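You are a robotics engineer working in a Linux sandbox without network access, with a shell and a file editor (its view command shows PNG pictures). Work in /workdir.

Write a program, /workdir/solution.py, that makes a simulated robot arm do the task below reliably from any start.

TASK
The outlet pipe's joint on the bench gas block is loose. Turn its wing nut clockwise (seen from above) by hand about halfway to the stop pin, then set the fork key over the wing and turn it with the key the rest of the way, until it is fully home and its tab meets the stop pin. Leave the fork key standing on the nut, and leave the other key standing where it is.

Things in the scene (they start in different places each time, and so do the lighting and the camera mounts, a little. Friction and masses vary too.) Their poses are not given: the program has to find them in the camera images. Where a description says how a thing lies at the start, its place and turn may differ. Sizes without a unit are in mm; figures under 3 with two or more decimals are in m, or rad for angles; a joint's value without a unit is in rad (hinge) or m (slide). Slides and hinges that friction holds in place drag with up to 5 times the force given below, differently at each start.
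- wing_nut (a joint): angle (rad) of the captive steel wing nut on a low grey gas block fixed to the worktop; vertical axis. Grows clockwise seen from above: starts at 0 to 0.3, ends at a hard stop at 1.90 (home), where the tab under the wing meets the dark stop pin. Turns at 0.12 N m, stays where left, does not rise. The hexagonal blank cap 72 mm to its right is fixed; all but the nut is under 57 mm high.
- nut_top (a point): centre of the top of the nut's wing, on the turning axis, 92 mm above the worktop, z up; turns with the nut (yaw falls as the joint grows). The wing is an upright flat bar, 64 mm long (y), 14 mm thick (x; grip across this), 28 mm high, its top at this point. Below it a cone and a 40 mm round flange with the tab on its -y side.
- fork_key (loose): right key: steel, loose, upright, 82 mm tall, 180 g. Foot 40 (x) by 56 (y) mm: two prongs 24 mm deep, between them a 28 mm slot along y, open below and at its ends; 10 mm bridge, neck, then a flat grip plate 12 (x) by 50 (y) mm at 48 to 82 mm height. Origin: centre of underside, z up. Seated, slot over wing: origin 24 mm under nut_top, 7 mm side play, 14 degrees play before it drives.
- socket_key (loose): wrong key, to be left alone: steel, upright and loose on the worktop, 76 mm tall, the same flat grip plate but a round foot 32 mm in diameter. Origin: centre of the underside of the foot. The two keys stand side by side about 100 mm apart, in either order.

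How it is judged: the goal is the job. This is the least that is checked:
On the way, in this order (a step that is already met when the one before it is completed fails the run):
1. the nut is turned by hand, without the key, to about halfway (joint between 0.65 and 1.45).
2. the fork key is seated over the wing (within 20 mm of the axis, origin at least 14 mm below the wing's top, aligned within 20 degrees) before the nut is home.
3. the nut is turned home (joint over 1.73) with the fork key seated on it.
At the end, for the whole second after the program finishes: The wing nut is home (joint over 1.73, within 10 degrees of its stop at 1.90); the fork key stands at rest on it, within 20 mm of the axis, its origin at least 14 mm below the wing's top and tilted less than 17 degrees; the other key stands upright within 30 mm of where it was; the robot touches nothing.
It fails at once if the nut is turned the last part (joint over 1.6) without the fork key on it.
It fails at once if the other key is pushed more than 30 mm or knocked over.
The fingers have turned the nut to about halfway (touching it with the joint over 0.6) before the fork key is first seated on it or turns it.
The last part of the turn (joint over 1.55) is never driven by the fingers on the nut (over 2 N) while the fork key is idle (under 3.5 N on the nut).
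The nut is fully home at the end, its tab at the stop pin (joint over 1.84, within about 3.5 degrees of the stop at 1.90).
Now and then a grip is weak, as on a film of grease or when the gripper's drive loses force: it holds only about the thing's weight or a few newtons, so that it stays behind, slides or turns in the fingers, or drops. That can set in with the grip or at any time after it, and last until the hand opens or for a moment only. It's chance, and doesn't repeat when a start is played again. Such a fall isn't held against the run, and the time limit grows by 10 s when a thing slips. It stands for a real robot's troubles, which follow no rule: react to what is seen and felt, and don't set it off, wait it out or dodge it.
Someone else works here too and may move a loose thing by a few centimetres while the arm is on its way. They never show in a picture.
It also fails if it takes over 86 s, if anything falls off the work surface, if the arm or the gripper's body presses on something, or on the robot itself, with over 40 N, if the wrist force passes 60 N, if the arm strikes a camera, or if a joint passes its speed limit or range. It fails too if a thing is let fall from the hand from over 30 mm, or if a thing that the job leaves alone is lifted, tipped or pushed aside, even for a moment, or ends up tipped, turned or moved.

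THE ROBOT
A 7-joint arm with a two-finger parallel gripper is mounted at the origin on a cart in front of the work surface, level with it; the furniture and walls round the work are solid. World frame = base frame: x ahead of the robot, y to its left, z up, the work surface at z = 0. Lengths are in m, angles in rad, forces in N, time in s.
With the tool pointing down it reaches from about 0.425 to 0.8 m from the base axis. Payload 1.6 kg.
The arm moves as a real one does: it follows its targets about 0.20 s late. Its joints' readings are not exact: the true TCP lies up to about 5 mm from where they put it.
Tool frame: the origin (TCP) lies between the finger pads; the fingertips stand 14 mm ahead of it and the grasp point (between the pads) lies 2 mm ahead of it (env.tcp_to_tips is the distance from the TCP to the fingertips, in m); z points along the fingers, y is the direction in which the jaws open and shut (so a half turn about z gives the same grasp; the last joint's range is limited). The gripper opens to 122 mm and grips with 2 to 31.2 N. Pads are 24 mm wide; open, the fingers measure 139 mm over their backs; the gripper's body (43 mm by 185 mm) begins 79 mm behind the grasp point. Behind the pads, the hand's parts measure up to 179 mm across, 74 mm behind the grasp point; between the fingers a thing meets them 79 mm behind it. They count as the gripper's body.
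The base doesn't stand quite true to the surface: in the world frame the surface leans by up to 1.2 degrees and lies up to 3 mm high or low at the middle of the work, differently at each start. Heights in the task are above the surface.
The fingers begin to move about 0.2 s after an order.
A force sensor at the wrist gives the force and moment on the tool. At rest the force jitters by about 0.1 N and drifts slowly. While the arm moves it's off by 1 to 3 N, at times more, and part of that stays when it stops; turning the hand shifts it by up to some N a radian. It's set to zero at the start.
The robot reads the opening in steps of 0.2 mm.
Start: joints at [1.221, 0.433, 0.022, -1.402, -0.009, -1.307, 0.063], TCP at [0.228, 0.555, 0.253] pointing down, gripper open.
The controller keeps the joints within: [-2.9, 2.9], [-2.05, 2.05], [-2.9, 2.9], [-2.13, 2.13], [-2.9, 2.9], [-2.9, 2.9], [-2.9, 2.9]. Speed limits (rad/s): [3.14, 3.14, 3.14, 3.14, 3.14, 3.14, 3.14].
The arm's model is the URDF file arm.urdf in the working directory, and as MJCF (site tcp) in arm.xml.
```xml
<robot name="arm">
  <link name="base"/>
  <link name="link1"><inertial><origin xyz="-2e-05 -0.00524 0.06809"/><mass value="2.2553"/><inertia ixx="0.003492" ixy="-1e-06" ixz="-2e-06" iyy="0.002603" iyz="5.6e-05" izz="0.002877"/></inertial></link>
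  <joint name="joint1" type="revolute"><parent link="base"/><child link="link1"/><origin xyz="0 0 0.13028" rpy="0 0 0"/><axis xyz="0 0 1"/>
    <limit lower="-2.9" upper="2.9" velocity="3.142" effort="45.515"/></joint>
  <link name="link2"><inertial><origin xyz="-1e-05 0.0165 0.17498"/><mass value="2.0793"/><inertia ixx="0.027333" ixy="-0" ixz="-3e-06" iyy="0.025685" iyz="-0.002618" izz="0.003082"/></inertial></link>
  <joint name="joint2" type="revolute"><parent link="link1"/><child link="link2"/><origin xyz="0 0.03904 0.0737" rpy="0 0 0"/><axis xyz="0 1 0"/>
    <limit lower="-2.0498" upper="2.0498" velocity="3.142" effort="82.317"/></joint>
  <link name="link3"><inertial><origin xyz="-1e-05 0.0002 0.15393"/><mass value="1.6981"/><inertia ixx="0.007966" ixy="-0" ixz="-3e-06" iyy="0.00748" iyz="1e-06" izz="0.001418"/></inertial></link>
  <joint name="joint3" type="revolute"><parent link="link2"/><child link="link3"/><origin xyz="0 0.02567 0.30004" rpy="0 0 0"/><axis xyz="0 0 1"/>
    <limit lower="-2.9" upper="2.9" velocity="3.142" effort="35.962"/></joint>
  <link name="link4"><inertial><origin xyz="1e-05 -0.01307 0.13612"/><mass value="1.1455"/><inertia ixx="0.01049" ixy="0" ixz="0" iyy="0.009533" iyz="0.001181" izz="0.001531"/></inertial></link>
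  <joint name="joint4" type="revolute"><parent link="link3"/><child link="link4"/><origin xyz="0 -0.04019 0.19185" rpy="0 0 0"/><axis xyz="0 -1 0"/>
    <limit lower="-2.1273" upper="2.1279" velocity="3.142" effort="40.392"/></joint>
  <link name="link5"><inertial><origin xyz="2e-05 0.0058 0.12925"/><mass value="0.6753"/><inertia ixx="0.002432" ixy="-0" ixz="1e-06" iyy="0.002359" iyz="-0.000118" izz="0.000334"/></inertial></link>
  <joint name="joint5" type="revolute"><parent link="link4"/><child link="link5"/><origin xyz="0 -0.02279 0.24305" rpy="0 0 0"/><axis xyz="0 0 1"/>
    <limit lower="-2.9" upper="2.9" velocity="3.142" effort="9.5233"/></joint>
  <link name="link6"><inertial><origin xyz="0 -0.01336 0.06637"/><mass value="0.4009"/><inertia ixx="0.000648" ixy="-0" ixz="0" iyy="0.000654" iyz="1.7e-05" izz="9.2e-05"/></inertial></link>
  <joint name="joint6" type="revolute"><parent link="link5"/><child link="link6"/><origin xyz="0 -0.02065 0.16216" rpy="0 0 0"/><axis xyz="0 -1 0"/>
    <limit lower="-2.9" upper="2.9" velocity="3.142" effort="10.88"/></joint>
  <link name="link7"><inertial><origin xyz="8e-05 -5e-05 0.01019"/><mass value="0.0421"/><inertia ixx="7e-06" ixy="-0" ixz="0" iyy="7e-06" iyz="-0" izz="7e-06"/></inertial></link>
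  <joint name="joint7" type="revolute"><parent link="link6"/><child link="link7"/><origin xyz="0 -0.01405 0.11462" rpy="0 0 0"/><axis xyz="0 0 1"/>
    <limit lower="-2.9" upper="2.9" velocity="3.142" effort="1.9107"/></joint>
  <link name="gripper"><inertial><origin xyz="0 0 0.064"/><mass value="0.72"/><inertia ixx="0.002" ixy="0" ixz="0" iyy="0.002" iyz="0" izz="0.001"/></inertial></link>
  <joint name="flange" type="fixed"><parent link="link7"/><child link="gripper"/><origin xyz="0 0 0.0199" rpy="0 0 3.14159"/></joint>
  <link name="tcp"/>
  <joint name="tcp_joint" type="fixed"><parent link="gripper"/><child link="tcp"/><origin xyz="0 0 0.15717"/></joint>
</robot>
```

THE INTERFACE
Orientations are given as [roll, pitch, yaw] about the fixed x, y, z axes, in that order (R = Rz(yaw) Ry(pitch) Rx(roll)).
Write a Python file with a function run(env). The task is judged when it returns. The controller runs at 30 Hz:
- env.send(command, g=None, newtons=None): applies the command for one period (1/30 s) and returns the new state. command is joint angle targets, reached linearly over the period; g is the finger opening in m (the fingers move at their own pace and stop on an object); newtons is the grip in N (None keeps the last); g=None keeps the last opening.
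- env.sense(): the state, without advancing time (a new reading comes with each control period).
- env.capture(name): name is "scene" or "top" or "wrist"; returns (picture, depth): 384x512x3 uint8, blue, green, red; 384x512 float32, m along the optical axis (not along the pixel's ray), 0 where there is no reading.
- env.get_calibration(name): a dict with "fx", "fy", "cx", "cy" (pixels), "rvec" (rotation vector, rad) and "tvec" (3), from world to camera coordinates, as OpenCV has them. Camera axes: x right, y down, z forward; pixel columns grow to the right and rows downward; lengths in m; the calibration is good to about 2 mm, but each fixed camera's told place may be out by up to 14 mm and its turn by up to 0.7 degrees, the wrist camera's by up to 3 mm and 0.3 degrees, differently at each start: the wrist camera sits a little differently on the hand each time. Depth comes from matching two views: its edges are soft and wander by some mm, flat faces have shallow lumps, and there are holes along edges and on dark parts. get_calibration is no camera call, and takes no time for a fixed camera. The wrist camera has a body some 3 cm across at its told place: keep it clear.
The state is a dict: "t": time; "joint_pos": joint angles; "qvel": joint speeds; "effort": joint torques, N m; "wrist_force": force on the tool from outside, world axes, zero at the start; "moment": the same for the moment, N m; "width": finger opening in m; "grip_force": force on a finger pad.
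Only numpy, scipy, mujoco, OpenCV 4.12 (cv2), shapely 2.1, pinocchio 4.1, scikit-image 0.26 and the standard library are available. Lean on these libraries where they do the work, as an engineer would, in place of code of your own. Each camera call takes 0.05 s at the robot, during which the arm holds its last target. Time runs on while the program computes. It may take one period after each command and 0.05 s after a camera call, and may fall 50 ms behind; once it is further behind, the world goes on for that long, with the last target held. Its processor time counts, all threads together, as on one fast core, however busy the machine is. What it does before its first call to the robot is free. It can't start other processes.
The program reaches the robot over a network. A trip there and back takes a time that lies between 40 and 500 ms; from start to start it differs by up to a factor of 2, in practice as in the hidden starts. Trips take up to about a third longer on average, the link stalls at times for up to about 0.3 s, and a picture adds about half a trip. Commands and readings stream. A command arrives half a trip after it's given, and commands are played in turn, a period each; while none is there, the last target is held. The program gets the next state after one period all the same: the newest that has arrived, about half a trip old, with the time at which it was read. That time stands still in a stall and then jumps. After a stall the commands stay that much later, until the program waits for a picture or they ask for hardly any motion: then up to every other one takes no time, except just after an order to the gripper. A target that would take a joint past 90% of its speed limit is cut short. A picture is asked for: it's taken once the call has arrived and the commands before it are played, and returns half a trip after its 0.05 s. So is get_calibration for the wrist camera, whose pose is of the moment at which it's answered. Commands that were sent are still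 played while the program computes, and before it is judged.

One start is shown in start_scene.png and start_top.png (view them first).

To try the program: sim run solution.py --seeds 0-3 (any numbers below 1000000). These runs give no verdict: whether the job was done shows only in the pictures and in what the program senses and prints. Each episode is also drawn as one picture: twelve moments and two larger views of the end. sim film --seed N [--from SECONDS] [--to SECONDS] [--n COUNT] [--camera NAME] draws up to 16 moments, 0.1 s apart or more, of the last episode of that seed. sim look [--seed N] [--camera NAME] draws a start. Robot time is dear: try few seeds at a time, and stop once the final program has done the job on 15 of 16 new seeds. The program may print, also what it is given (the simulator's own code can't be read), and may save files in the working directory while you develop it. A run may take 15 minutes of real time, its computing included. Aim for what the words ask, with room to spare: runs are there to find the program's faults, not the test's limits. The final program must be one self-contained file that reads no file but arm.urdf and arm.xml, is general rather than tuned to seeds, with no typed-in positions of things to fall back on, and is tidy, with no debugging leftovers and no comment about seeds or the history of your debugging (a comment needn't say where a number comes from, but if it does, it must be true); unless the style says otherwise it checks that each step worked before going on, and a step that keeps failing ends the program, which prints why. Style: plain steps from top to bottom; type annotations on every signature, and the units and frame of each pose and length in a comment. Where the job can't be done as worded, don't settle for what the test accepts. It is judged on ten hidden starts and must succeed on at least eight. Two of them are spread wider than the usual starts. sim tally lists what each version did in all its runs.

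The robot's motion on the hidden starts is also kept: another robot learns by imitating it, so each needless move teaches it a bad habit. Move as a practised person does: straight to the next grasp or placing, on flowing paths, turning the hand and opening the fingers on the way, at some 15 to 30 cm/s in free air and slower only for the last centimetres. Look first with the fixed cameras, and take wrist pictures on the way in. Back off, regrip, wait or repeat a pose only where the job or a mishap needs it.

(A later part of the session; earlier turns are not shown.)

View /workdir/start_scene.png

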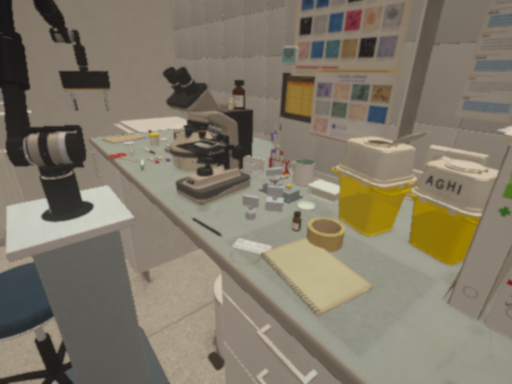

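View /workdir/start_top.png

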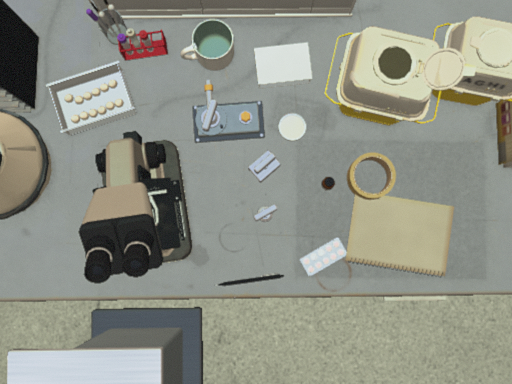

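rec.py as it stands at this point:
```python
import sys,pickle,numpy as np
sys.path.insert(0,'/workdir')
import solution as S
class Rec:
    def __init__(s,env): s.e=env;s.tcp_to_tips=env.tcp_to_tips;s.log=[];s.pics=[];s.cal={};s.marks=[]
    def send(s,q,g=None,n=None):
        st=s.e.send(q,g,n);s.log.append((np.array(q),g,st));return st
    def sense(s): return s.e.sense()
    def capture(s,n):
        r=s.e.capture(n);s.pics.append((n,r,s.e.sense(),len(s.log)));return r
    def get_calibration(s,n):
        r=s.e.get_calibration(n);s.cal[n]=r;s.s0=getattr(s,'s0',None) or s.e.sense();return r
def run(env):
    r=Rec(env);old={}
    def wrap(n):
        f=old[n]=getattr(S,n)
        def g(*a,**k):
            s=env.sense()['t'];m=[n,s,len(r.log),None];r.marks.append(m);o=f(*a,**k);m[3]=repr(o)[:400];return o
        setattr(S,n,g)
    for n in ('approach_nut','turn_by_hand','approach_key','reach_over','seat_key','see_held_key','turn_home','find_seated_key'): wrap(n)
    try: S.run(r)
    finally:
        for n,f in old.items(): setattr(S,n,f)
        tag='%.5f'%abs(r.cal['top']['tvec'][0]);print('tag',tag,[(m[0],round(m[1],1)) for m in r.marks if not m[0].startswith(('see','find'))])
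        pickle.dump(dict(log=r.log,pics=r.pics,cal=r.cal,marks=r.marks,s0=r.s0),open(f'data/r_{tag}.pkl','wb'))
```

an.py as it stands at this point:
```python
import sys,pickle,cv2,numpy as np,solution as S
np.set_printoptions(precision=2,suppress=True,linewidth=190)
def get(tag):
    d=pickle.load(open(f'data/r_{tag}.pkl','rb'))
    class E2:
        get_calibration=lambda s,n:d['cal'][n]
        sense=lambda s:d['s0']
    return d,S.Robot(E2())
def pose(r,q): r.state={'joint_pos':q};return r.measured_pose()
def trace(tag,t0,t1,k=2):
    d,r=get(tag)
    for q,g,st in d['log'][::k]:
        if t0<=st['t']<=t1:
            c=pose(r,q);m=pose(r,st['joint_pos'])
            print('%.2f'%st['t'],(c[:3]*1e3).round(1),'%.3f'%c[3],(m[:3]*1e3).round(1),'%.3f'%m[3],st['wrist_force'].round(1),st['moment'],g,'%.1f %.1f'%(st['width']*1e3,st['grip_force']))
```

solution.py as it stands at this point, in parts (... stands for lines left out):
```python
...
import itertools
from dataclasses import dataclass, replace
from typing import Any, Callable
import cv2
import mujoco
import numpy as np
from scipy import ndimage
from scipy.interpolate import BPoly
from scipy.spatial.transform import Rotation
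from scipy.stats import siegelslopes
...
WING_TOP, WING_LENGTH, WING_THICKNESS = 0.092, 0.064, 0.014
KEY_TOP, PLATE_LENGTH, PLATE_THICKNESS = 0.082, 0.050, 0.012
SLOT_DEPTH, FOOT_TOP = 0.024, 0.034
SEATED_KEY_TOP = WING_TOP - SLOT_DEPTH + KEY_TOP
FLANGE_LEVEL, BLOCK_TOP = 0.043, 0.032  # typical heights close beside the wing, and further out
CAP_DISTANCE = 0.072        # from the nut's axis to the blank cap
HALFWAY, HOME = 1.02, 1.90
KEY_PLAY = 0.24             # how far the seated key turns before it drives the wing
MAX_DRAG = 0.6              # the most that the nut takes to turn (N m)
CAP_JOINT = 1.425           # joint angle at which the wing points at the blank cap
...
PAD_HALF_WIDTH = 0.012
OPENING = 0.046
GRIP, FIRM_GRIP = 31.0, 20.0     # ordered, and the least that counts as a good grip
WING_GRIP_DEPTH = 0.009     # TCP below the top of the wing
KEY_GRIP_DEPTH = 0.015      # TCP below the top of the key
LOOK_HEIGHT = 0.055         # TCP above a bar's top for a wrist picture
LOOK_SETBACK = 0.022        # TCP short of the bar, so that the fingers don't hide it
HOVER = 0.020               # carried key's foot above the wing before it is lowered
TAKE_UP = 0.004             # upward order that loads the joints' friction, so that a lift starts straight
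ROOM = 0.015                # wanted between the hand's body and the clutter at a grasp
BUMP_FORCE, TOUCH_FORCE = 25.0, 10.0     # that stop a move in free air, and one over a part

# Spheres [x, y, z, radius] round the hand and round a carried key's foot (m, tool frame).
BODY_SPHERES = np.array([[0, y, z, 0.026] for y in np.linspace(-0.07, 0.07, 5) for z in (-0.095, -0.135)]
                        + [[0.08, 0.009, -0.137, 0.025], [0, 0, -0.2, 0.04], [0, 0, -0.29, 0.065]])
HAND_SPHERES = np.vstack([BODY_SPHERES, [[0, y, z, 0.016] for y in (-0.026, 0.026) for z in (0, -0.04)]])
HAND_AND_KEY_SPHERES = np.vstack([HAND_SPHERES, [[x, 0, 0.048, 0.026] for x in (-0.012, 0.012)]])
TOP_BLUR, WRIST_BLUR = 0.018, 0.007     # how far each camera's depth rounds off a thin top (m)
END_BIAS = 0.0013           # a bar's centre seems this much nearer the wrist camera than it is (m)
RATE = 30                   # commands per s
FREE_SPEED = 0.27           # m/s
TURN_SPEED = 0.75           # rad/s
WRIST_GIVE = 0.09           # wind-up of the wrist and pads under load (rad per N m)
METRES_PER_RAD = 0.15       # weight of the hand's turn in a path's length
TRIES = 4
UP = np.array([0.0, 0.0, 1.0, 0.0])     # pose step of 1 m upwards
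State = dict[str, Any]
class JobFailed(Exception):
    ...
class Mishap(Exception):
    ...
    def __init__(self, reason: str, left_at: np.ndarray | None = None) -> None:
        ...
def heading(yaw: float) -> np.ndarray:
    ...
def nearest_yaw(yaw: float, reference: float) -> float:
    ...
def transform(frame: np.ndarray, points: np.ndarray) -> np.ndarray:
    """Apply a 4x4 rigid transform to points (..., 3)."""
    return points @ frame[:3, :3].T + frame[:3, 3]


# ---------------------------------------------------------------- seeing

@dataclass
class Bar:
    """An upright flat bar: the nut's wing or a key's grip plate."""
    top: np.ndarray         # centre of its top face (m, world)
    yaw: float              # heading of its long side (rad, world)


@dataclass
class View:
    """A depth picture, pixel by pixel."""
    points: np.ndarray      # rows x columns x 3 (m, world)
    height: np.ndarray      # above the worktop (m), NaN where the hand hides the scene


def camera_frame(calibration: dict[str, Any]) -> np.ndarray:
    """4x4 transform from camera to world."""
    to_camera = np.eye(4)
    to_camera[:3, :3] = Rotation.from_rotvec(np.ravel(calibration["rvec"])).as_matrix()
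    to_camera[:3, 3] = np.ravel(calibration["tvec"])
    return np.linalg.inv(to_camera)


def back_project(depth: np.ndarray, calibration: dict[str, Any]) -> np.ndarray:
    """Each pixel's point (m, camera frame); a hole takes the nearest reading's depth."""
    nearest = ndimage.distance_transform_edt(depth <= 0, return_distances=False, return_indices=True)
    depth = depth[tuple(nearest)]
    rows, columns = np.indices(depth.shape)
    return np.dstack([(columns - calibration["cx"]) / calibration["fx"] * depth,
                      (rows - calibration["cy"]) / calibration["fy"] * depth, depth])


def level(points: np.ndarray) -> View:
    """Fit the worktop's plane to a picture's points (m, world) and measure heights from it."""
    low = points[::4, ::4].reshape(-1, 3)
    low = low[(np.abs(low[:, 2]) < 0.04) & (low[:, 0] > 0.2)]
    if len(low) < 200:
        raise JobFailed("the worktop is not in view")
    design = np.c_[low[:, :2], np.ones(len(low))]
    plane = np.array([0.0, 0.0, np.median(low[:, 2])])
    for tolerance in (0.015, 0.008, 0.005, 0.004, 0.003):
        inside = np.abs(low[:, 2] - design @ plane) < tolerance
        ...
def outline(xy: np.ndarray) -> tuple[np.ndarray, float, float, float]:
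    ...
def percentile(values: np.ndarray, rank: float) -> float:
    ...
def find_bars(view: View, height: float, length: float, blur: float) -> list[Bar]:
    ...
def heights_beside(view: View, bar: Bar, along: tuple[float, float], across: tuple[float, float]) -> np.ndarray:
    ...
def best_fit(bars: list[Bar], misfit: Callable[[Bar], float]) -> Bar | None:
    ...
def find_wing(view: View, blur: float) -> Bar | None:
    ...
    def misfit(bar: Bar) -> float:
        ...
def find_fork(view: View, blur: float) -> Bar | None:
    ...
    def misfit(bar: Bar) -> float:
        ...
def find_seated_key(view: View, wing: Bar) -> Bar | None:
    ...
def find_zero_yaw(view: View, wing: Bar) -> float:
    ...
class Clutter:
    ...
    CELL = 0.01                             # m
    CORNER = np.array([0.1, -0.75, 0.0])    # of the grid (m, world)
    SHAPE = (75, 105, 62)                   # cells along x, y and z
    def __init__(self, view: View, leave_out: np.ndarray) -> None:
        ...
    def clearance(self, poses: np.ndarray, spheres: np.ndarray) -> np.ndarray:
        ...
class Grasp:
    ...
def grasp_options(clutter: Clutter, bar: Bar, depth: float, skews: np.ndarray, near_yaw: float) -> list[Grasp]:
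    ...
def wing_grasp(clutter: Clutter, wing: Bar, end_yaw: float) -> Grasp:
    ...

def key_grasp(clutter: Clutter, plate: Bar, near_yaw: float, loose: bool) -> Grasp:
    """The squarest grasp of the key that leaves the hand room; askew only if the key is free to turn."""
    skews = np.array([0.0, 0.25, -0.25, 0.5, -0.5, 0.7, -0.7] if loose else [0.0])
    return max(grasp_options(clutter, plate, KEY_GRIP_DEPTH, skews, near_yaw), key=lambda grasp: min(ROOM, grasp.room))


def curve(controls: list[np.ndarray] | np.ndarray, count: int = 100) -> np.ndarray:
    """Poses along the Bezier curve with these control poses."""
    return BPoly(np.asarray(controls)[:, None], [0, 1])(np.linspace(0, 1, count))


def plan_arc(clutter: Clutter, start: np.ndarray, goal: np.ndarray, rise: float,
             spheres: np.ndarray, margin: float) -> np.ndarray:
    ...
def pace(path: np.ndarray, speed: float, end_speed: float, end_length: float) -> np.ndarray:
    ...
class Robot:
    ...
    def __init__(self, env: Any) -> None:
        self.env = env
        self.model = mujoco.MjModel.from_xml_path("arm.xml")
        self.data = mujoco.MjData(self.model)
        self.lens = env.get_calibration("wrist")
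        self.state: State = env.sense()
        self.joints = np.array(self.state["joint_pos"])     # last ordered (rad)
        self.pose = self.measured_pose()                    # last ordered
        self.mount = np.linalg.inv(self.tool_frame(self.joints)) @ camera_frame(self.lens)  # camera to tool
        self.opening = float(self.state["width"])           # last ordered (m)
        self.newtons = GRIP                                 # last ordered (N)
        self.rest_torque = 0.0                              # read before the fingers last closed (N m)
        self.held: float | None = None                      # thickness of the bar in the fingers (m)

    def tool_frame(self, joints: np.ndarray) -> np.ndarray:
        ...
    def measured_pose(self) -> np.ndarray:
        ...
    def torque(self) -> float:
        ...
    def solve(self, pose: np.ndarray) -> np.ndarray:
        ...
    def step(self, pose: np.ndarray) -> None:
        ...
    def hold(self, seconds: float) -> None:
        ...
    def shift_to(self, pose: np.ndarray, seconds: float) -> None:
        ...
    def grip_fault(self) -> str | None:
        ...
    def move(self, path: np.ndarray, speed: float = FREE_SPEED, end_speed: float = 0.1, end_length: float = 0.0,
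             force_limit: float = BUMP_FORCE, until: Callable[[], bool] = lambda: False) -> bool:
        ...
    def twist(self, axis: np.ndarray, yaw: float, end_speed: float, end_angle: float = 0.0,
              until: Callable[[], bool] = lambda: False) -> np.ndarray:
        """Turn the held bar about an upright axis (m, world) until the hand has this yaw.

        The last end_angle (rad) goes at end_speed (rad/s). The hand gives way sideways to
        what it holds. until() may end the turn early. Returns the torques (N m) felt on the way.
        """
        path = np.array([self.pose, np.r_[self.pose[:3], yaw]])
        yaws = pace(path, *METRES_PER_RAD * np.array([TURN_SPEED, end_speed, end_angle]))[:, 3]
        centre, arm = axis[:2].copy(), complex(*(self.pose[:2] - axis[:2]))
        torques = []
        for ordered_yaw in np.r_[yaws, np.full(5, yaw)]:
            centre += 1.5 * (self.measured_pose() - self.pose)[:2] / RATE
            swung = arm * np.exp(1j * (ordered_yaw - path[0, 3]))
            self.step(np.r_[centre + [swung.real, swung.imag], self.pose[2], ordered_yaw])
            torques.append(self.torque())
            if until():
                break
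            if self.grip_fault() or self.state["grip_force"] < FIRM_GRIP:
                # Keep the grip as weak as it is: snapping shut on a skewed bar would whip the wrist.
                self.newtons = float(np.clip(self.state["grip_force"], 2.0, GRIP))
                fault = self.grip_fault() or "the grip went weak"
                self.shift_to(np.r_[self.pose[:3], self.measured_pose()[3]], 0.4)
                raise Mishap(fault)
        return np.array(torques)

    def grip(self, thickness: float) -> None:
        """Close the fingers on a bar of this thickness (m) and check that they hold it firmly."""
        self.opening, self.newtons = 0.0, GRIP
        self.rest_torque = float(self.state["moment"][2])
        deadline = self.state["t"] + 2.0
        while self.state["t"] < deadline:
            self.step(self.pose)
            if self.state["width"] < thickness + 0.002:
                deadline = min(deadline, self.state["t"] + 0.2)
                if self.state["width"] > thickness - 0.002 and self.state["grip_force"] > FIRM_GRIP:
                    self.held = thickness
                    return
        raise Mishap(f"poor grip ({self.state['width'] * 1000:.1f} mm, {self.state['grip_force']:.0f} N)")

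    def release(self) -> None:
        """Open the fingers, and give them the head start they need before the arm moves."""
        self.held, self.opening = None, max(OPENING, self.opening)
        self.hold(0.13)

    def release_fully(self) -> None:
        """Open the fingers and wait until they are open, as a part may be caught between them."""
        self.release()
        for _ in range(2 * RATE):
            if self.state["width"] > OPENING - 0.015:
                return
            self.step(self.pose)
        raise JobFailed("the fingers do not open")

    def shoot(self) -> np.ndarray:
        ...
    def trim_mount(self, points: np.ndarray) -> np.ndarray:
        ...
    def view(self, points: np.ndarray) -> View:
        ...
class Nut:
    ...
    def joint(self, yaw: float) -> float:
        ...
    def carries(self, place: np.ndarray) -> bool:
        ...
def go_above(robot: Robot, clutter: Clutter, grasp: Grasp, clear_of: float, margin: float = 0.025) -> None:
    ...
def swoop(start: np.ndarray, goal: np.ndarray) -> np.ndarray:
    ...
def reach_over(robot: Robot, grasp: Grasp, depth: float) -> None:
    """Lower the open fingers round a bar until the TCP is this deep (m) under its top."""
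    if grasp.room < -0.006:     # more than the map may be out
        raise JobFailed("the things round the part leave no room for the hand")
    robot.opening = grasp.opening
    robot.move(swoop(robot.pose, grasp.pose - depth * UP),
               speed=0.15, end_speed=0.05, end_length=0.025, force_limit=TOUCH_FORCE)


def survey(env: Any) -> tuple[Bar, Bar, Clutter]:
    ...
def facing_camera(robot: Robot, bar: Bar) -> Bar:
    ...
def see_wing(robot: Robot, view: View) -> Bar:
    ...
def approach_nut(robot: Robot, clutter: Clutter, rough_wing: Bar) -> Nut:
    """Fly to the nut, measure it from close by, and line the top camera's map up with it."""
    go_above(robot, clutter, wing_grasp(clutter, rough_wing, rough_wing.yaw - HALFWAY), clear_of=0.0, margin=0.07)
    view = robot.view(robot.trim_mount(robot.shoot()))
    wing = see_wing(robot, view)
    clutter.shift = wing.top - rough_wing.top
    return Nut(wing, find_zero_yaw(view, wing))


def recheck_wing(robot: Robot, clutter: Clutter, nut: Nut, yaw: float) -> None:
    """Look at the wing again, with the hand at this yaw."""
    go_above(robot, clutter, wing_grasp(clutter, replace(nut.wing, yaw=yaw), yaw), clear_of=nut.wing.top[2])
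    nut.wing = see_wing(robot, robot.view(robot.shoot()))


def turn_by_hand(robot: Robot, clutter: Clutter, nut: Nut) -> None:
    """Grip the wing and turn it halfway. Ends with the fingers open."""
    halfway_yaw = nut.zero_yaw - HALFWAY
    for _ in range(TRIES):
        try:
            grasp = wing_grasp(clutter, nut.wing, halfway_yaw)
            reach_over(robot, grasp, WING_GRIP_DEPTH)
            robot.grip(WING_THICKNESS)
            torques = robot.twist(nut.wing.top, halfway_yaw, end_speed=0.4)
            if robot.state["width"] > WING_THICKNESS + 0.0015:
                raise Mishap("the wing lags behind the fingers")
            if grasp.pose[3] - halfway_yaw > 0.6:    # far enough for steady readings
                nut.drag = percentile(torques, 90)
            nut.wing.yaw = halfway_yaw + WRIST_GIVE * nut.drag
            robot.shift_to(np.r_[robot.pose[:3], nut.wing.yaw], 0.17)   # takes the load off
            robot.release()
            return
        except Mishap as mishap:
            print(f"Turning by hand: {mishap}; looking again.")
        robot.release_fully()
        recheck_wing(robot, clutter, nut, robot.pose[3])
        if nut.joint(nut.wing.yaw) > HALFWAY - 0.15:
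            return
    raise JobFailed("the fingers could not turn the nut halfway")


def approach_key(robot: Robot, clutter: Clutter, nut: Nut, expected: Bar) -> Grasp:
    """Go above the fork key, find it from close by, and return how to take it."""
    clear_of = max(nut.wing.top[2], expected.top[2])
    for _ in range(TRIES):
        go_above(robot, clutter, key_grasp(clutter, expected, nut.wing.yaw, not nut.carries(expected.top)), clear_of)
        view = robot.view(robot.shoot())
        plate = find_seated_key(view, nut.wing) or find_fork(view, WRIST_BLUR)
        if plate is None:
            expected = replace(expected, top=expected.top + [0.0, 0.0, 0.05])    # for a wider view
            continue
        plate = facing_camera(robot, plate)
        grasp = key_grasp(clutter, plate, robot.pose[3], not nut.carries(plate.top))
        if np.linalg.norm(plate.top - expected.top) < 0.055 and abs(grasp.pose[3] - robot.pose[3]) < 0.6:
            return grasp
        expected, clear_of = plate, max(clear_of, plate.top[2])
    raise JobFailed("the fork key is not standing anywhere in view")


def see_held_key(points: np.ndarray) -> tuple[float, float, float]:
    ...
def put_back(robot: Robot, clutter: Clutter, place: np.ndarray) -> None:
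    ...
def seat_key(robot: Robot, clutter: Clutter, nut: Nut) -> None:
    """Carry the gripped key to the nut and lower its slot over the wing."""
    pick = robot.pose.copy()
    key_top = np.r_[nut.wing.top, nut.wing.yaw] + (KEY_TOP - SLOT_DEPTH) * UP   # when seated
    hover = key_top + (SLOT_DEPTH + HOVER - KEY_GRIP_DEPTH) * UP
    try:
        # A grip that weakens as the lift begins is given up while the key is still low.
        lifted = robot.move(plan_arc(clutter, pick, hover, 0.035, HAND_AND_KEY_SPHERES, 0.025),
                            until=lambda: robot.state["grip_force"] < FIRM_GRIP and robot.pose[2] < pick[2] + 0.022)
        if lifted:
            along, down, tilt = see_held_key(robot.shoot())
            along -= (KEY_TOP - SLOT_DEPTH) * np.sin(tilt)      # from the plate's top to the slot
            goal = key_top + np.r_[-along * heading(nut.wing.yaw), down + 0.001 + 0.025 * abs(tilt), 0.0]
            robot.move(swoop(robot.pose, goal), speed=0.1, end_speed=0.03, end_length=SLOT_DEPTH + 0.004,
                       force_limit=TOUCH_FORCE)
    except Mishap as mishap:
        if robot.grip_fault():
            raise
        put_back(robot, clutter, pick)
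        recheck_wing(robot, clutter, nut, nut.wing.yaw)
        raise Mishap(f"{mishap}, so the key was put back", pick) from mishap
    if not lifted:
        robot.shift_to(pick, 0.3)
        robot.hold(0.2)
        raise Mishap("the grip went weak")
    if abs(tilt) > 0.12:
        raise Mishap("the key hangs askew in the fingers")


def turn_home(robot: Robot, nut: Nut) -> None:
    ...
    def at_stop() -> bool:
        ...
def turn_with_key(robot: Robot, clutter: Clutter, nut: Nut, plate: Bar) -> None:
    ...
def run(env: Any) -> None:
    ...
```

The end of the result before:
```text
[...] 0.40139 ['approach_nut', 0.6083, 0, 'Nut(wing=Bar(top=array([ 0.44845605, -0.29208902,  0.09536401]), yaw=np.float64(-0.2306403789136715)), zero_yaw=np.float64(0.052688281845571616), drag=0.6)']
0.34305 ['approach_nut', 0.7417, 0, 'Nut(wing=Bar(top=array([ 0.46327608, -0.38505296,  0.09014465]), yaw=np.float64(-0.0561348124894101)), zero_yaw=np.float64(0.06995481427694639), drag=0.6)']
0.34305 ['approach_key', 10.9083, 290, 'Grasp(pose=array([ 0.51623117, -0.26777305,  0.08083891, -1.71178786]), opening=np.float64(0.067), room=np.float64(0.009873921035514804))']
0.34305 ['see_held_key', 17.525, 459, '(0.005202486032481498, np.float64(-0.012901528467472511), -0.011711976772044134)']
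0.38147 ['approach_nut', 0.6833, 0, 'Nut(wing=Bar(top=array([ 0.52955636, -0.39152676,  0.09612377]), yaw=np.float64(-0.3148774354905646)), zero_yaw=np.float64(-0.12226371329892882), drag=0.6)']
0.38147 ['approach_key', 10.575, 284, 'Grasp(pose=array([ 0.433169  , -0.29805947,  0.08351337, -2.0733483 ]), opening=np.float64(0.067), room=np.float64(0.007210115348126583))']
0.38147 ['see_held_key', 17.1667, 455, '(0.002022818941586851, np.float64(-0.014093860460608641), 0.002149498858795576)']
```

```bash
cd /workdir && python - <<'E'
s=open('solution.py').read()
def rep(a,b):
    global s
    assert s.count(a)==1,(s.count(a),a)
    s=s.replace(a,b)
a=s.index('@dataclass\nclass Grasp');b=s.index('def curve(')
s=s[:a]+'''@dataclass
class Grasp:
    """How the hand comes down over a bar: square, or askew to keep its body clear of the clutter."""
    pose: np.ndarray        # with the TCP at the centre of the bar's top
    skew: float = 0.0       # of the hand from the bar, clockwise (rad)
    room: float = ROOM      # between the hand's body and the clutter (m)

    @property
    def opening(self) -> float:
        """Of the fingers on the way in (m)."""
        return OPENING + 0.03 * abs(self.skew)


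def choose_grasp(clutter: Clutter, bar: Bar, depth: float, skews: tuple[float, ...], facing: float,
                 turn: float = 0.0) -> Grasp:
    """The grasp with the first of these skews (rad) that leaves room, or else the roomiest.

    The TCP goes to this depth (m) under the bar's top, its yaw as near to facing as a half turn
    can bring it, and then makes this clockwise turn (rad).
    """
    options = []
    for skew in skews:
        pose = np.r_[bar.top, nearest_yaw(bar.yaw - skew, facing)]
        sweep = np.linspace(pose, pose - [0.0, 0.0, 0.0, turn], 8) - depth * UP
        options.append(Grasp(pose, skew, clutter.clearance(sweep, BODY_SPHERES).min()))
    return max(options, key=lambda grasp: min(ROOM, grasp.room))


'''+s[b:]
rep("BUMP_FORCE, TOUCH_FORCE = 25.0","""WING_SKEWS = (0.0, 0.25, 0.5, 0.72)                     # rad, of the hand from the wing, clockwise
KEY_SKEWS = (0.0, 0.25, -0.25, 0.5, -0.5, 0.7, -0.7)    # rad; the closing fingers turn the loose key square
BUMP_FORCE, TOUCH_FORCE = 25.0""")
rep("    go_above(robot, clutter, wing_grasp(clutter, rough_wing, rough_wing.yaw - HALFWAY), clear_of=0.0, margin=0.07)",
"""    grasp = choose_grasp(clutter, rough_wing, WING_GRIP_DEPTH, WING_SKEWS, rough_wing.yaw, turn=HALFWAY - 0.15)
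    go_above(robot, clutter, grasp, clear_of=0.0, margin=0.07)""")
rep("wing_grasp(clutter, replace(nut.wing, yaw=yaw), yaw)","Grasp(np.r_[nut.wing.top, yaw])")
rep('''        try:
            grasp = wing_grasp(clutter, nut.wing, halfway_yaw)
            reach_over(robot, grasp, WING_GRIP_DEPTH)
            robot.grip(WING_THICKNESS)
            torques = robot.twist(nut.wing.top, halfway_yaw, end_speed=0.4)
            if robot.state["width"] > WING_THICKNESS + 0.0015:
                raise Mishap("the wing lags behind the fingers")
            if grasp.pose[3] - halfway_yaw > 0.6:    # far enough for steady readings
                nut.drag = percentile(torques, 90)
            nut.wing.yaw = halfway_yaw + WRIST_GIVE * nut.drag
            robot.shift_to(np.r_[robot.pose[:3], nut.wing.yaw], 0.17)   # takes the load off
''','''        turn = nut.wing.yaw - halfway_yaw
        grasp = choose_grasp(clutter, nut.wing, WING_GRIP_DEPTH, WING_SKEWS, nut.wing.yaw, turn)
        # Askew, the fingers stop just short of the wing and push it round with the edges of their pads.
        lead = grasp.skew + 0.1 if grasp.skew else 0.0
        width = WING_THICKNESS / np.cos(lead) + 2 * PAD_HALF_WIDTH * np.tan(lead)
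        try:
            reach_over(robot, grasp, WING_GRIP_DEPTH)
            robot.grip(width, squeeze=not grasp.skew)
            torques = robot.twist(nut.wing.top, halfway_yaw - lead, end_speed=0.4)
            if robot.state["width"] > width + 0.0015:
                raise Mishap("the wing lags behind the fingers")
            if turn > 0.6:      # far enough for steady readings
                nut.drag = percentile(torques, 90)
            nut.wing.yaw = halfway_yaw + WRIST_GIVE * nut.drag
            robot.shift_to(np.r_[robot.pose[:3], nut.wing.yaw - lead], 0.17)    # takes the load off
''')
rep('''    clear_of = max(nut.wing.top[2], expected.top[2])
''','''    def grasp_of(plate: Bar, facing: float) -> Grasp:
        return choose_grasp(clutter, plate, KEY_GRIP_DEPTH, (0.0,) if nut.carries(plate.top) else KEY_SKEWS, facing)

    clear_of = max(nut.wing.top[2], expected.top[2])
''')
rep("key_grasp(clutter, expected, nut.wing.yaw, not nut.carries(expected.top))","grasp_of(expected, nut.wing.yaw)")
rep("key_grasp(clutter, plate, robot.pose[3], not nut.carries(plate.top))","grasp_of(plate, robot.pose[3])")
rep('''    def grip(self, thickness: float) -> None:
        """Close the fingers on a bar of this thickness (m) and check that they hold it firmly."""
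        self.opening, self.newtons = 0.0, GRIP
''','''    def weak(self) -> bool:
        """Whether the fingers are ordered shut but press too little."""
        return self.opening == 0.0 and self.state["grip_force"] < FIRM_GRIP

    def grip(self, thickness: float, squeeze: bool = True) -> None:
        """Close the fingers to a bar's thickness (m) and, if they are to squeeze it, check that they do."""
        self.opening, self.newtons = 0.0 if squeeze else thickness, GRIP
''')
rep('''thickness - 0.002 and self.state["grip_force"] > FIRM_GRIP:''','''thickness - 0.002 and not self.weak():''')
rep('''if self.grip_fault() or self.state["grip_force"] < FIRM_GRIP:''','''if self.grip_fault() or self.weak():''')
rep('''robot.state["grip_force"] < FIRM_GRIP and robot.pose[2]''','''robot.weak() and robot.pose[2]''')
rep("None, max(OPENING, self.opening)","None, self.open_width")
rep('''self.state["width"] > OPENING - 0.015''','''self.state["width"] > self.open_width - 0.015''')
rep('''        self.newtons = GRIP   ''','''        self.open_width = OPENING                           # to let go of the present bar (m)
        self.newtons = GRIP   ''')
rep("    robot.opening = grasp.opening\n","    robot.opening = robot.open_width = grasp.opening\n")
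open('solution.py','w').write(s)
E
sim run rec.py --seeds 132,107,169,103,24 2>&1 | tail -40
```

```text
seed 132: ran (25.05 s, 0.09 s of it while the program computed)
  peaks (forces smoothed over 0.04 s; joint_speed as a share of its limit): {'wrist_N': 5.88, 'joint_speed': 0.55}
  printed:
    Stop felt at joint 1.91 rad.
    Done: the nut is home and the fork key stands on it.
    tag 0.40139 [('approach_nut', 0.6), ('turn_by_hand', 6.7), ('reach_over', 6.7), ('approach_key', 10.6), ('reach_over', 13.1), ('seat_key', 15.2), ('turn_home', 19.0)]
seed 107: ran (25.26 s, 0.19 s of it while the program computed)
  peaks (forces smoothed over 0.04 s; joint_speed as a share of its limit): {'wrist_N': 4.1, 'joint_speed': 0.32}
  printed:
    Stop felt at joint 1.90 rad.
    Done: the nut is home and the fork key stands on it.
    tag 0.35883 [('approach_nut', 0.7), ('turn_by_hand', 6.9), ('reach_over', 7.0), ('approach_key', 11.4), ('reach_over', 13.3), ('seat_key', 15.5), ('turn_home', 19.2)]
seed 169: ran (27.32 s, 0.08 s of it while the program computed)
  peaks (forces smoothed over 0.04 s; joint_speed as a share of its limit): {'wrist_N': 6.02, 'joint_speed': 0.38}; upsets: ['fork_key was moved 21 mm at 8.1 s']
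  printed:
    Stop felt at joint 1.92 rad.
    Done: the nut is home and the fork key stands on it.
    tag 0.35911 [('approach_nut', 0.9), ('turn_by_hand', 7.2), ('reach_over', 7.2), ('approach_key', 11.6), ('reach_over', 14.1), ('seat_key', 16.3), ('turn_home', 20.4)]
seed 103: ran (25.08 s, 0.1 s of it while the program computed)
  peaks (forces smoothed over 0.04 s; joint_speed as a share of its limit): {'wrist_N': 5.87, 'joint_speed': 0.3}; upsets: ['fork_key was moved 18 mm at 5.4 s']
  printed:
    Stop felt at joint 1.90 rad.
    Done: the nut is home and the fork key stands on it.
    tag 0.35480 [('approach_nut', 0.8), ('turn_by_hand', 6.3), ('reach_over', 6.3), ('approach_key', 10.5), ('reach_over', 12.5), ('seat_key', 14.7), ('turn_home', 18.6)]
seed 24: ran (25.27 s, 0.12 s of it while the program computed)
  peaks (forces smoothed over 0.04 s; joint_speed as a share of its limit): {'wrist_N': 7.78, 'joint_speed': 0.28}; upsets: ['fork_key was moved 35 mm at 5.5 s']
  printed:
    Stop felt at joint 1.92 rad.
    Done: the nut is home and the fork key stands on it.
    tag 0.33764 [('approach_nut', 0.6), ('turn_by_hand', 5.9), ('reach_over', 5.9), ('approach_key', 10.1), ('reach_over', 12.5), ('seat_key', 14.7), ('turn_home', 18.8)]
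seed 24 drawn, picture: /workdir/pics/film_168_24.png
seed 103 drawn, picture: /workdir/pics/film_168_103.png
seed 107 drawn, picture: /workdir/pics/film_168_107.png
seed 132 drawn, picture: /workdir/pics/film_168_132.png
seed 169 drawn, picture: /workdir/pics/film_168_169.png
5 run
```

```bash
cd /workdir && sim tally | tail -12; python -c "
from an import *
trace('0.40139',8.3,11.2,2);print();trace('0.33764',13.9,15.7,2)
for t in ('0.35883','0.40139','0.35911','0.35480','0.33764'):
  d,r=get(t)
  for m in d['marks']:
    if m[0] in('approach_nut','approach_key','see_held_key'):print(t,m[3])
  z=float(d['marks'][0][3].split('zero_yaw=np.float64(')[1].split(')')[0])
  for n,im,st,i in d['pics'][2:4]:
    r.state=st;r.pose=r.measured_pose();v=r.view(S.transform(r.mount,S.back_project(im[1],r.lens)));w=S.find_wing(v,.007)
    print('   wing joint seen',w and z-S.nearest_yaw(w.yaw,z-1))
"
```

View /workdir/pics/film_168_169.png

```text
version 3, e2.py: 1 runs, on seeds 1; peak wrist force 6 N, highest fall 0 mm, largest shift of a thing to be left alone 0 mm
version 4, rec.py: 11 runs, on seeds 1-10; peak wrist force 9 N, highest fall 0 mm, largest shift of a thing to be left alone 0 mm
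version 5, rec.py: 8 runs, on seeds 11-18; peak wrist force 6 N, highest fall 0 mm, largest shift of a thing to be left alone 0 mm
version 6, inj.py: 8 runs, on seeds 11-18; peak wrist force 36 N, highest fall 44 mm, largest shift of a thing to be left alone 43 mm
version 7, inj.py: 5 runs, on seeds 11-14,18; peak wrist force 7 N, highest fall 13 mm, largest shift of a thing to be left alone 0 mm
version 8, solution.py: 16 runs, on seeds 19-34; peak wrist force 8 N, highest fall 0 mm, largest shift of a thing to be left alone 5 mm
version 9, lift.py: 1 runs, on seeds 24; peak wrist force 1 N, highest fall 0 mm, largest shift of a thing to be left alone 0 mm
version 10, inj.py: 1 runs, on seeds 24; peak wrist force 4 N, highest fall 0 mm, largest shift of a thing to be left alone 4 mm
version 11, solution.py: 16 runs, on seeds 100-115; peak wrist force 41 N, highest fall 0 mm, largest shift of a thing to be left alone 0 mm
version 12, grab.py: 80 runs, on seeds 100-179; peak wrist force 2 N, highest fall 0 mm, largest shift of a thing to be left alone 0 mm
version 13, rec.py: 11 runs, on seeds 24,103,107,110,127,132,169; peak wrist force 8 N, highest fall 0 mm, largest shift of a thing to be left alone 4 mm
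The program as it stands hasn't run.
8.35 [ 448.8 -292.1   86.3] -0.941 [ 448.7 -292.4   86.7] -0.941 [-0.  -0.8 -0.1] [-0.01 -0.01  0.01] 0.04624233251099387 67.5 0.0
8.41 [ 448.8 -292.1   86.3] -0.941 [ 448.7 -292.4   86.6] -0.941 [ 0.1 -0.6 -0. ] [ 0.   -0.01  0.01] 0.04624233251099387 67.4 0.0
8.48 [ 448.8 -292.1   86.3] -0.941 [ 448.7 -292.4   86.5] -0.941 [ 0.1 -0.6 -0.1] [-0.01  0.    0.01] 0.04624233251099387 58.3 0.0
8.55 [ 448.8 -292.1   86.3] -0.941 [ 448.7 -292.4   86.4] -0.941 [ 0.  -0.7  0.1] [ 0.   -0.    0.02] 0.04624233251099387 49.4 0.0
8.62 [ 448.8 -292.1   86.3] -0.941 [ 448.7 -292.4   86.4] -0.941 [ 0.2 -0.8  0.2] [ 0.   -0.    0.01] 0.04624233251099387 47.0 0.0
8.68 [ 448.8 -292.1   86.3] -0.942 [ 448.7 -292.4   86.4] -0.941 [ 0.  -0.7  0.2] [0.   0.01 0.02] 0.04624233251099387 46.5 0.0
8.75 [ 448.8 -292.1   86.3] -0.952 [ 448.7 -292.4   86.4] -0.941 [-0.1 -0.4  0. ] [0.   0.01 0.02] 0.04624233251099387 46.3 0.0
8.82 [ 448.8 -292.2   86.3] -0.977 [ 448.7 -292.4   86.4] -0.941 [-0.  -0.5  0. ] [0.01 0.   0.01] 0.04624233251099387 46.2 0.0
8.88 [ 448.8 -292.2   86.3] -1.017 [ 448.7 -292.4   86.3] -0.941 [ 0.1 -0.6 -0.1] [0.   0.   0.02] 0.04624233251099387 46.2 0.0
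8.95 [ 448.8 -292.2   86.3] -1.066 [ 448.7 -292.3   86.3] -0.941 [ 0.  -0.5  0. ] [-0.    0.01  0.02] 0.04624233251099387 46.2 0.0
9.02 [ 448.8 -292.2   86.3] -1.116 [ 448.7 -292.4   86.3] -0.942 [-0.1 -0.5 -0. ] [-0.02 -0.    0.02] 0.04624233251099387 46.2 0.0
9.08 [ 448.7 -292.2   86.3] -1.166 [ 448.7 -292.3   86.3] -0.945 [-0.4 -0.4  0.1] [ 0.01 -0.01  0.01] 0.04624233251099387 46.2 0.0
9.15 [ 448.7 -292.2   86.3] -1.216 [ 448.7 -292.4   86.3] -0.956 [ 0.1 -0.2  0.1] [0.   0.   0.02] 0.04624233251099387 46.2 0.0
9.21 [ 448.7 -292.3   86.3] -1.266 [ 448.7 -292.4   86.3] -0.974 [ 0.4 -0.4 -0.3] [0.   0.01 0.01] 0.04624233251099387 46.2 0.0
9.28 [ 448.7 -292.3   86.3] -1.316 [ 448.7 -292.3   86.3] -1.004 [ 0.  -0.3  0.3] [ 0.   -0.    0.02] 0.04624233251099387 46.2 0.0
9.35 [ 448.7 -292.3   86.3] -1.366 [ 448.7 -292.4   86.3] -1.047 [-0.6 -0.4 -0.1] [-0.   -0.    0.02] 0.04624233251099387 46.2 0.0
9.42 [ 448.7 -292.3   86.3] -1.416 [ 448.7 -292.5   86.3] -1.078 [-0.6 -1.1 -0. ] [ 0.05 -0.    0.2 ] 0.04624233251099387 46.2 1.8
9.47 [ 448.7 -292.3   86.3] -1.466 [ 448.7 -292.4   86.3] -1.099 [-0.9 -0.7  0.4] [-0.02 -0.    0.43] 0.04624233251099387 46.3 7.0
9.54 [ 448.7 -292.3   86.3] -1.516 [ 448.7 -292.4   86.3] -1.147 [-0.8 -0.8 -1.1] [-0.05 -0.    0.43] 0.04624233251099387 46.3 7.0
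9.62 [ 448.7 -292.3   86.3] -1.566 [ 448.8 -292.3   86.3] -1.199 [-0.7 -1.6 -1.4] [-0.17  0.02  0.43] 0.04624233251099387 46.3 7.0
9.68 [ 448.7 -292.3   86.3] -1.616 [ 448.8 -292.2   86.3] -1.249 [ 0.  -0.8 -1. ] [-0.03 -0.07  0.41] 0.04624233251099387 46.3 7.0
9.75 [ 448.7 -292.3   86.3] -1.665 [ 448.8 -292.2   86.3] -1.298 [-0.6 -0.5 -1. ] [-0.08 -0.03  0.41] 0.04624233251099387 46.3 7.0
9.82 [ 448.7 -292.3   86.3] -1.713 [ 448.8 -292.2   86.3] -1.348 [-1.  -0.3 -0.6] [-0.06 -0.03  0.43] 0.04624233251099387 46.3 7.0
9.88 [ 448.7 -292.3   86.3] -1.753 [ 448.9 -292.1   86.3] -1.398 [-0.8 -0.  -0.6] [-0.05 -0.03  0.43] 0.04624233251099387 46.3 7.0
9.95 [ 448.8 -292.3   86.3] -1.779 [ 448.9 -292.1   86.3] -1.448 [-0.9 -0.1 -0.1] [-0.05 -0.03  0.43] 0.04624233251099387 46.3 7.0
10.02 [ 448.8 -292.2   86.3] -1.791 [ 448.9 -292.    86.3] -1.498 [-1.3 -0.3 -0.1] [-0.06 -0.03  0.42] 0.04624233251099387 46.3 7.0
10.07 [ 448.8 -292.2   86.3] -1.794 [ 448.9 -292.    86.3] -1.535 [-0.9 -0.6 -0.2] [-0.07 -0.03  0.42] 0.04624233251099387 46.3 7.0
10.15 [ 448.8 -292.2   86.3] -1.794 [ 449.  -291.9   86.3] -1.597 [-0.4 -0.9 -0.3] [-0.09 -0.02  0.43] 0.04624233251099387 46.3 7.0
10.21 [ 448.8 -292.2   86.3] -1.794 [ 449.  -291.9   86.3] -1.638 [-0.8 -1.1 -0.2] [-0.07 -0.03  0.42] 0.04624233251099387 46.3 7.0
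10.28 [ 448.8 -292.1   86.3] -1.794 [ 449.1 -291.9   86.3] -1.683 [-1.  -0.9 -0.8] [-0.1  -0.02  0.42] 0.04624233251099387 46.3 7.0
10.35 [ 448.9 -292.1   86.3] -1.787 [ 449.1 -291.8   86.3] -1.713 [-0.9 -1.1 -0.9] [-0.08 -0.02  0.42] 0.04624233251099387 46.3 6.9
10.42 [ 448.9 -292.1   86.3] -1.772 [ 449.1 -291.8   86.3] -1.735 [-0.9 -1.1 -0.6] [-0.09 -0.01  0.41] 0.04624233251099387 46.3 6.9
10.48 [ 448.9 -292.1   86.3] -1.757 [ 449.1 -291.8   86.3] -1.753 [-0.8 -1.4 -0.7] [-0.19  0.02  0.4 ] 0.04624233251099387 46.3 6.8
10.55 [ 448.9 -292.1   86.3] -1.757 [ 449.1 -291.8   86.3] -1.766 [-0.6 -1.  -0.1] [-0.15 -0.02  0.42] 0.0676 46.3 6.8
10.62 [ 448.9 -292.1   86.3] -1.757 [ 449.1 -291.8   86.3] -1.774 [-0.4 -1.1 -0.2] [-0.18 -0.03  0.4 ] 0.0676 46.3 6.8
10.68 [ 448.9 -292.1   86.4] -1.757 [ 449.1 -291.8   86.3] -1.776 [-0.5 -1.4 -0.1] [-0.22 -0.02  0.42] 0.0676 46.3 6.8
10.75 [ 448.9 -292.1   88.1] -1.757 [ 449.1 -291.8   86.3] -1.776 [-0.4 -1.3  0.2] [-0.19 -0.03  0.37] 0.0676 46.3 6.1
10.82 [ 448.9 -292.2   94.2] -1.757 [ 449.1 -291.8   86.3] -1.774 [-0.4 -1.   0.3] [-0.17 -0.05  0.25] 0.0676 46.3 4.0
10.88 [ 449.  -292.6  105.8] -1.751 [ 449.1 -291.8   86.3] -1.772 [-0.3 -1.3  0.4] [-0.16 -0.06  0.18] 0.0676 46.3 2.7
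10.95 [ 449.7 -294.4  120.5] -1.728 [ 449.2 -290.8   86. ] -1.781 [-0.1 -0.7 -0.2] [-0.12 -0.01  0.02] 0.0676 49.4 0.3
11.02 [ 451.2 -298.3  134. ] -1.677 [ 448.  -290.6   85.8] -1.777 [-0.2  0.1 -0.5] [ 0.06 -0.02  0.  ] 0.0676 59.9 0.0
11.08 [ 453.5 -304.4  143.8] -1.598 [ 448.1 -290.6   86. ] -1.771 [-0.2 -0.3 -0.4] [ 0.02 -0.01  0.01] 0.0676 65.7 0.0
11.15 [ 456.3 -311.7  150. ] -1.503 [ 446.7 -290.1   86.2] -1.767 [ 0.1 -0.2 -1.1] [ 0.01 -0.01  0.01] 0.0676 67.2 0.0

13.91 [ 309.1 -395.4   64.7] -2.275 [ 309.6 -395.2   79.7] -2.274 [ 0.7 -0.7  0.8] [-0.   -0.01 -0.03] 0.046 46.0 0.0
13.97 [ 309.1 -395.4   64.6] -2.275 [ 309.6 -395.2   76.2] -2.274 [ 0.8 -0.5  0.2] [ 0.   -0.01 -0.02] 0.046 46.0 0.0
14.03 [ 309.1 -395.4   68.6] -2.275 [ 309.5 -395.2   73.3] -2.274 [ 0.8 -1.   0.8] [ 0.   -0.01 -0.02] 0.046 46.0 0.0
14.11 [ 309.1 -395.4   68.6] -2.275 [ 309.4 -395.2   69.9] -2.273 [ 0.9 -0.9  0.4] [ 0.   -0.   -0.03] 0.0 46.0 0.0
14.16 [ 309.1 -395.4   68.6] -2.275 [ 309.4 -395.2   68.2] -2.273 [ 1.4 -0.1  0.6] [-0.   -0.01 -0.02] 0.0 46.0 0.0
14.24 [ 309.1 -395.4   68.6] -2.275 [ 309.3 -395.2   66.3] -2.273 [ 1.   0.1 -0.4] [ 0.01 -0.02 -0.02] 0.0 46.0 0.0
14.30 [ 309.1 -395.4   68.6] -2.275 [ 309.3 -395.2   65.6] -2.273 [ 1.3 -0.  -0.4] [-0.   -0.01 -0.04] 0.0 46.0 0.0
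14.37 [ 309.1 -395.4   68.6] -2.275 [ 309.3 -395.3   65.9] -2.273 [ 1.2 -0.3  0.5] [-0.01 -0.02 -0.03] 0.0 46.0 0.0
14.43 [ 309.1 -395.4   68.6] -2.275 [ 309.3 -395.2   65.6] -2.273 [ 1.4 -0.3 -0.3] [ 0.   -0.02 -0.03] 0.0 46.0 0.0
14.51 [ 309.1 -395.4   68.6] -2.275 [ 308.8 -394.8   65.9] -2.273 [ 1.2 -0.1  0.1] [-0.01 -0.01 -0.02] 0.0 40.5 0.0
14.57 [ 309.1 -395.4   68.6] -2.275 [ 308.5 -394.4   65.7] -2.273 [ 1.1 -0.3 -0.3] [ 0.01 -0.01 -0.03] 0.0 31.0 0.0
14.63 [ 309.1 -395.4   68.6] -2.275 [ 308.3 -394.3   65.9] -2.273 [ 1.  -0.5  0. ] [-0.01 -0.02 -0.04] 0.0 18.5 0.0
14.69 [ 309.1 -395.4   68.6] -2.275 [ 309.  -395.    65.8] -2.272 [ 1.  -0.1  0.1] [-0.01  0.   -0.03] 0.0 11.8 31.0
14.78 [ 309.1 -395.4   68.7] -2.275 [ 308.9 -394.8   65.8] -2.273 [ 1.3 -0.7 -1. ] [-0.08 -0.07 -0.03] 0.0 11.8 31.0
14.83 [ 309.1 -395.4   70.4] -2.275 [ 308.7 -394.6   65.8] -2.273 [ 1.4 -0.5 -0.6] [-0.08 -0.07 -0.03] 0.0 11.8 31.0
14.90 [ 309.1 -395.4   76.5] -2.274 [ 308.5 -394.3   65.8] -2.273 [ 1.7 -0.6 -1.4] [-0.06 -0.07 -0.03] 0.0 11.8 31.0
14.97 [ 310.  -395.2   87.9] -2.271 [ 308.1 -393.8   65.9] -2.274 [ 1.3 -0.2 -2.3] [ 0.02 -0.01 -0.03] 0.0 11.8 31.0
15.03 [ 313.7 -394.3  102.1] -2.256 [ 308.1 -393.8   66.1] -2.274 [ 1.2 -0.1 -2.2] [ 0.01 -0.01 -0.03] 0.0 11.8 31.0
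15.10 [ 321.5 -392.3  115.1] -2.224 [ 308.2 -393.9   66.7] -2.274 [ 1.7 -0.3 -2.2] [-0.   -0.02 -0.04] 0.0 11.8 31.0
15.17 [ 332.9 -389.5  125.1] -2.177 [ 308.1 -393.8   68. ] -2.274 [ 1.8 -0.3 -2.6] [ 0.01 -0.02 -0.03] 0.0 11.8 31.0
15.23 [ 346.3 -386.2  133. ] -2.123 [ 308.  -393.9   71.7] -2.274 [ 1.5 -0.6 -3. ] [ 0.01 -0.01 -0.03] 0.0 11.8 31.0
15.30 [ 360.2 -382.8  139.8] -2.066 [ 308.3 -394.3   79.1] -2.273 [ 1.9 -0.5 -2.7] [ 0.01 -0.01 -0.03] 0.0 11.8 31.0
15.38 [ 374.3 -379.3  146. ] -2.009 [ 309.2 -394.7   91.2] -2.266 [ 1.1 -1.2 -2.3] [-0.02  0.01 -0.03] 0.0 11.8 31.0
15.43 [ 388.5 -375.7  151.7] -1.951 [ 311.3 -394.6  101.4] -2.252 [ 0.7  0.9 -2.5] [ 0.03  0.07 -0.03] 0.0 11.8 31.0
15.50 [ 402.8 -372.2  157.1] -1.893 [ 316.7 -395.5  112.5] -2.227 [ 1.2 -0.5 -2.1] [-0.08  0.05 -0.04] 0.0 11.8 31.0
15.57 [ 417.3 -368.6  162.2] -1.834 [ 326.7 -394.   123.5] -2.185 [ 0.1 -0.7 -2.6] [-0.06  0.11 -0.04] 0.0 11.8 31.0
15.63 [ 431.7 -365.   167. ] -1.775 [ 338.3 -391.   130.6] -2.140 [ 1.  -1.3 -1.8] [-0.05  0.07 -0.03] 0.0 11.8 31.0
0.35883 Nut(wing=Bar(top=array([ 0.49612283, -0.27805826,  0.09111101]), yaw=np.float64(-0.03505620134005394)), zero_yaw=np.float64(-0.02895595799018036), drag=0.6)
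0.35883 Grasp(pose=array([ 0.50358002, -0.46673919,  0.08209056, -1.68093842]), skew=0.0, room=np.float64(0.047379556710983275))
0.35883 (0.001155510449150991, np.float64(-0.013934143900470937), -0.023774775197581588)
   wing joint seen None
   wing joint seen None
0.40139 Nut(wing=Bar(top=array([ 0.44882323, -0.29207054,  0.09531382]), yaw=np.float64(-0.22069553277144127)), zero_yaw=np.float64(0.04608564414811589), drag=0.6)
0.40139 Grasp(pose=array([ 0.52903842, -0.4391014 ,  0.08662565,  0.27601966]), skew=0.0, room=np.float64(0.04788406604462411))
0.40139 (0.0027352873632161753, np.float64(-0.014263565342788099), -0.006781839717389665)
   wing joint seen None
   wing joint seen None
0.35911 Nut(wing=Bar(top=array([ 0.44410368, -0.29355033,  0.09106434]), yaw=np.float64(-0.14825648099454503)), zero_yaw=np.float64(-0.03999438122263688), drag=0.6)
0.35911 Grasp(pose=array([ 0.51688771, -0.47185718,  0.07962983, -1.00413343]), skew=0.0, room=np.float64(0.038461197673790186))
0.35911 (0.0029878100152726968, np.float64(-0.014446160940967515), -0.009874888540097547)
   wing joint seen None
   wing joint seen None
0.35480 Nut(wing=Bar(top=array([ 0.54503991, -0.27512803,  0.09222825]), yaw=np.float64(-0.22319662349155012)), zero_yaw=np.float64(0.04322797784337862), drag=0.6)
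0.35480 Grasp(pose=array([ 0.45448089, -0.42297645,  0.08008241, -1.30458554]), skew=0.0, room=np.float64(0.06406474004114202))
0.35480 (0.0017731356027067772, np.float64(-0.013633391928260576), -0.018534634936444985)
   wing joint seen None
   wing joint seen None
0.33764 Nut(wing=Bar(top=array([ 0.59387152, -0.32488884,  0.09554563]), yaw=np.float64(-0.1315007694618373)), zero_yaw=np.float64(-0.1243002736985448), drag=0.6)
0.33764 Grasp(pose=array([ 0.30905679, -0.39540701,  0.07958771, -2.27452157]), skew=0.0, room=np.float64(0.11300133868232398))
0.33764 (0.002536137216550171, np.float64(-0.013731167992079182), 0.005236188528180628)
   wing joint seen None
   wing joint seen None
```

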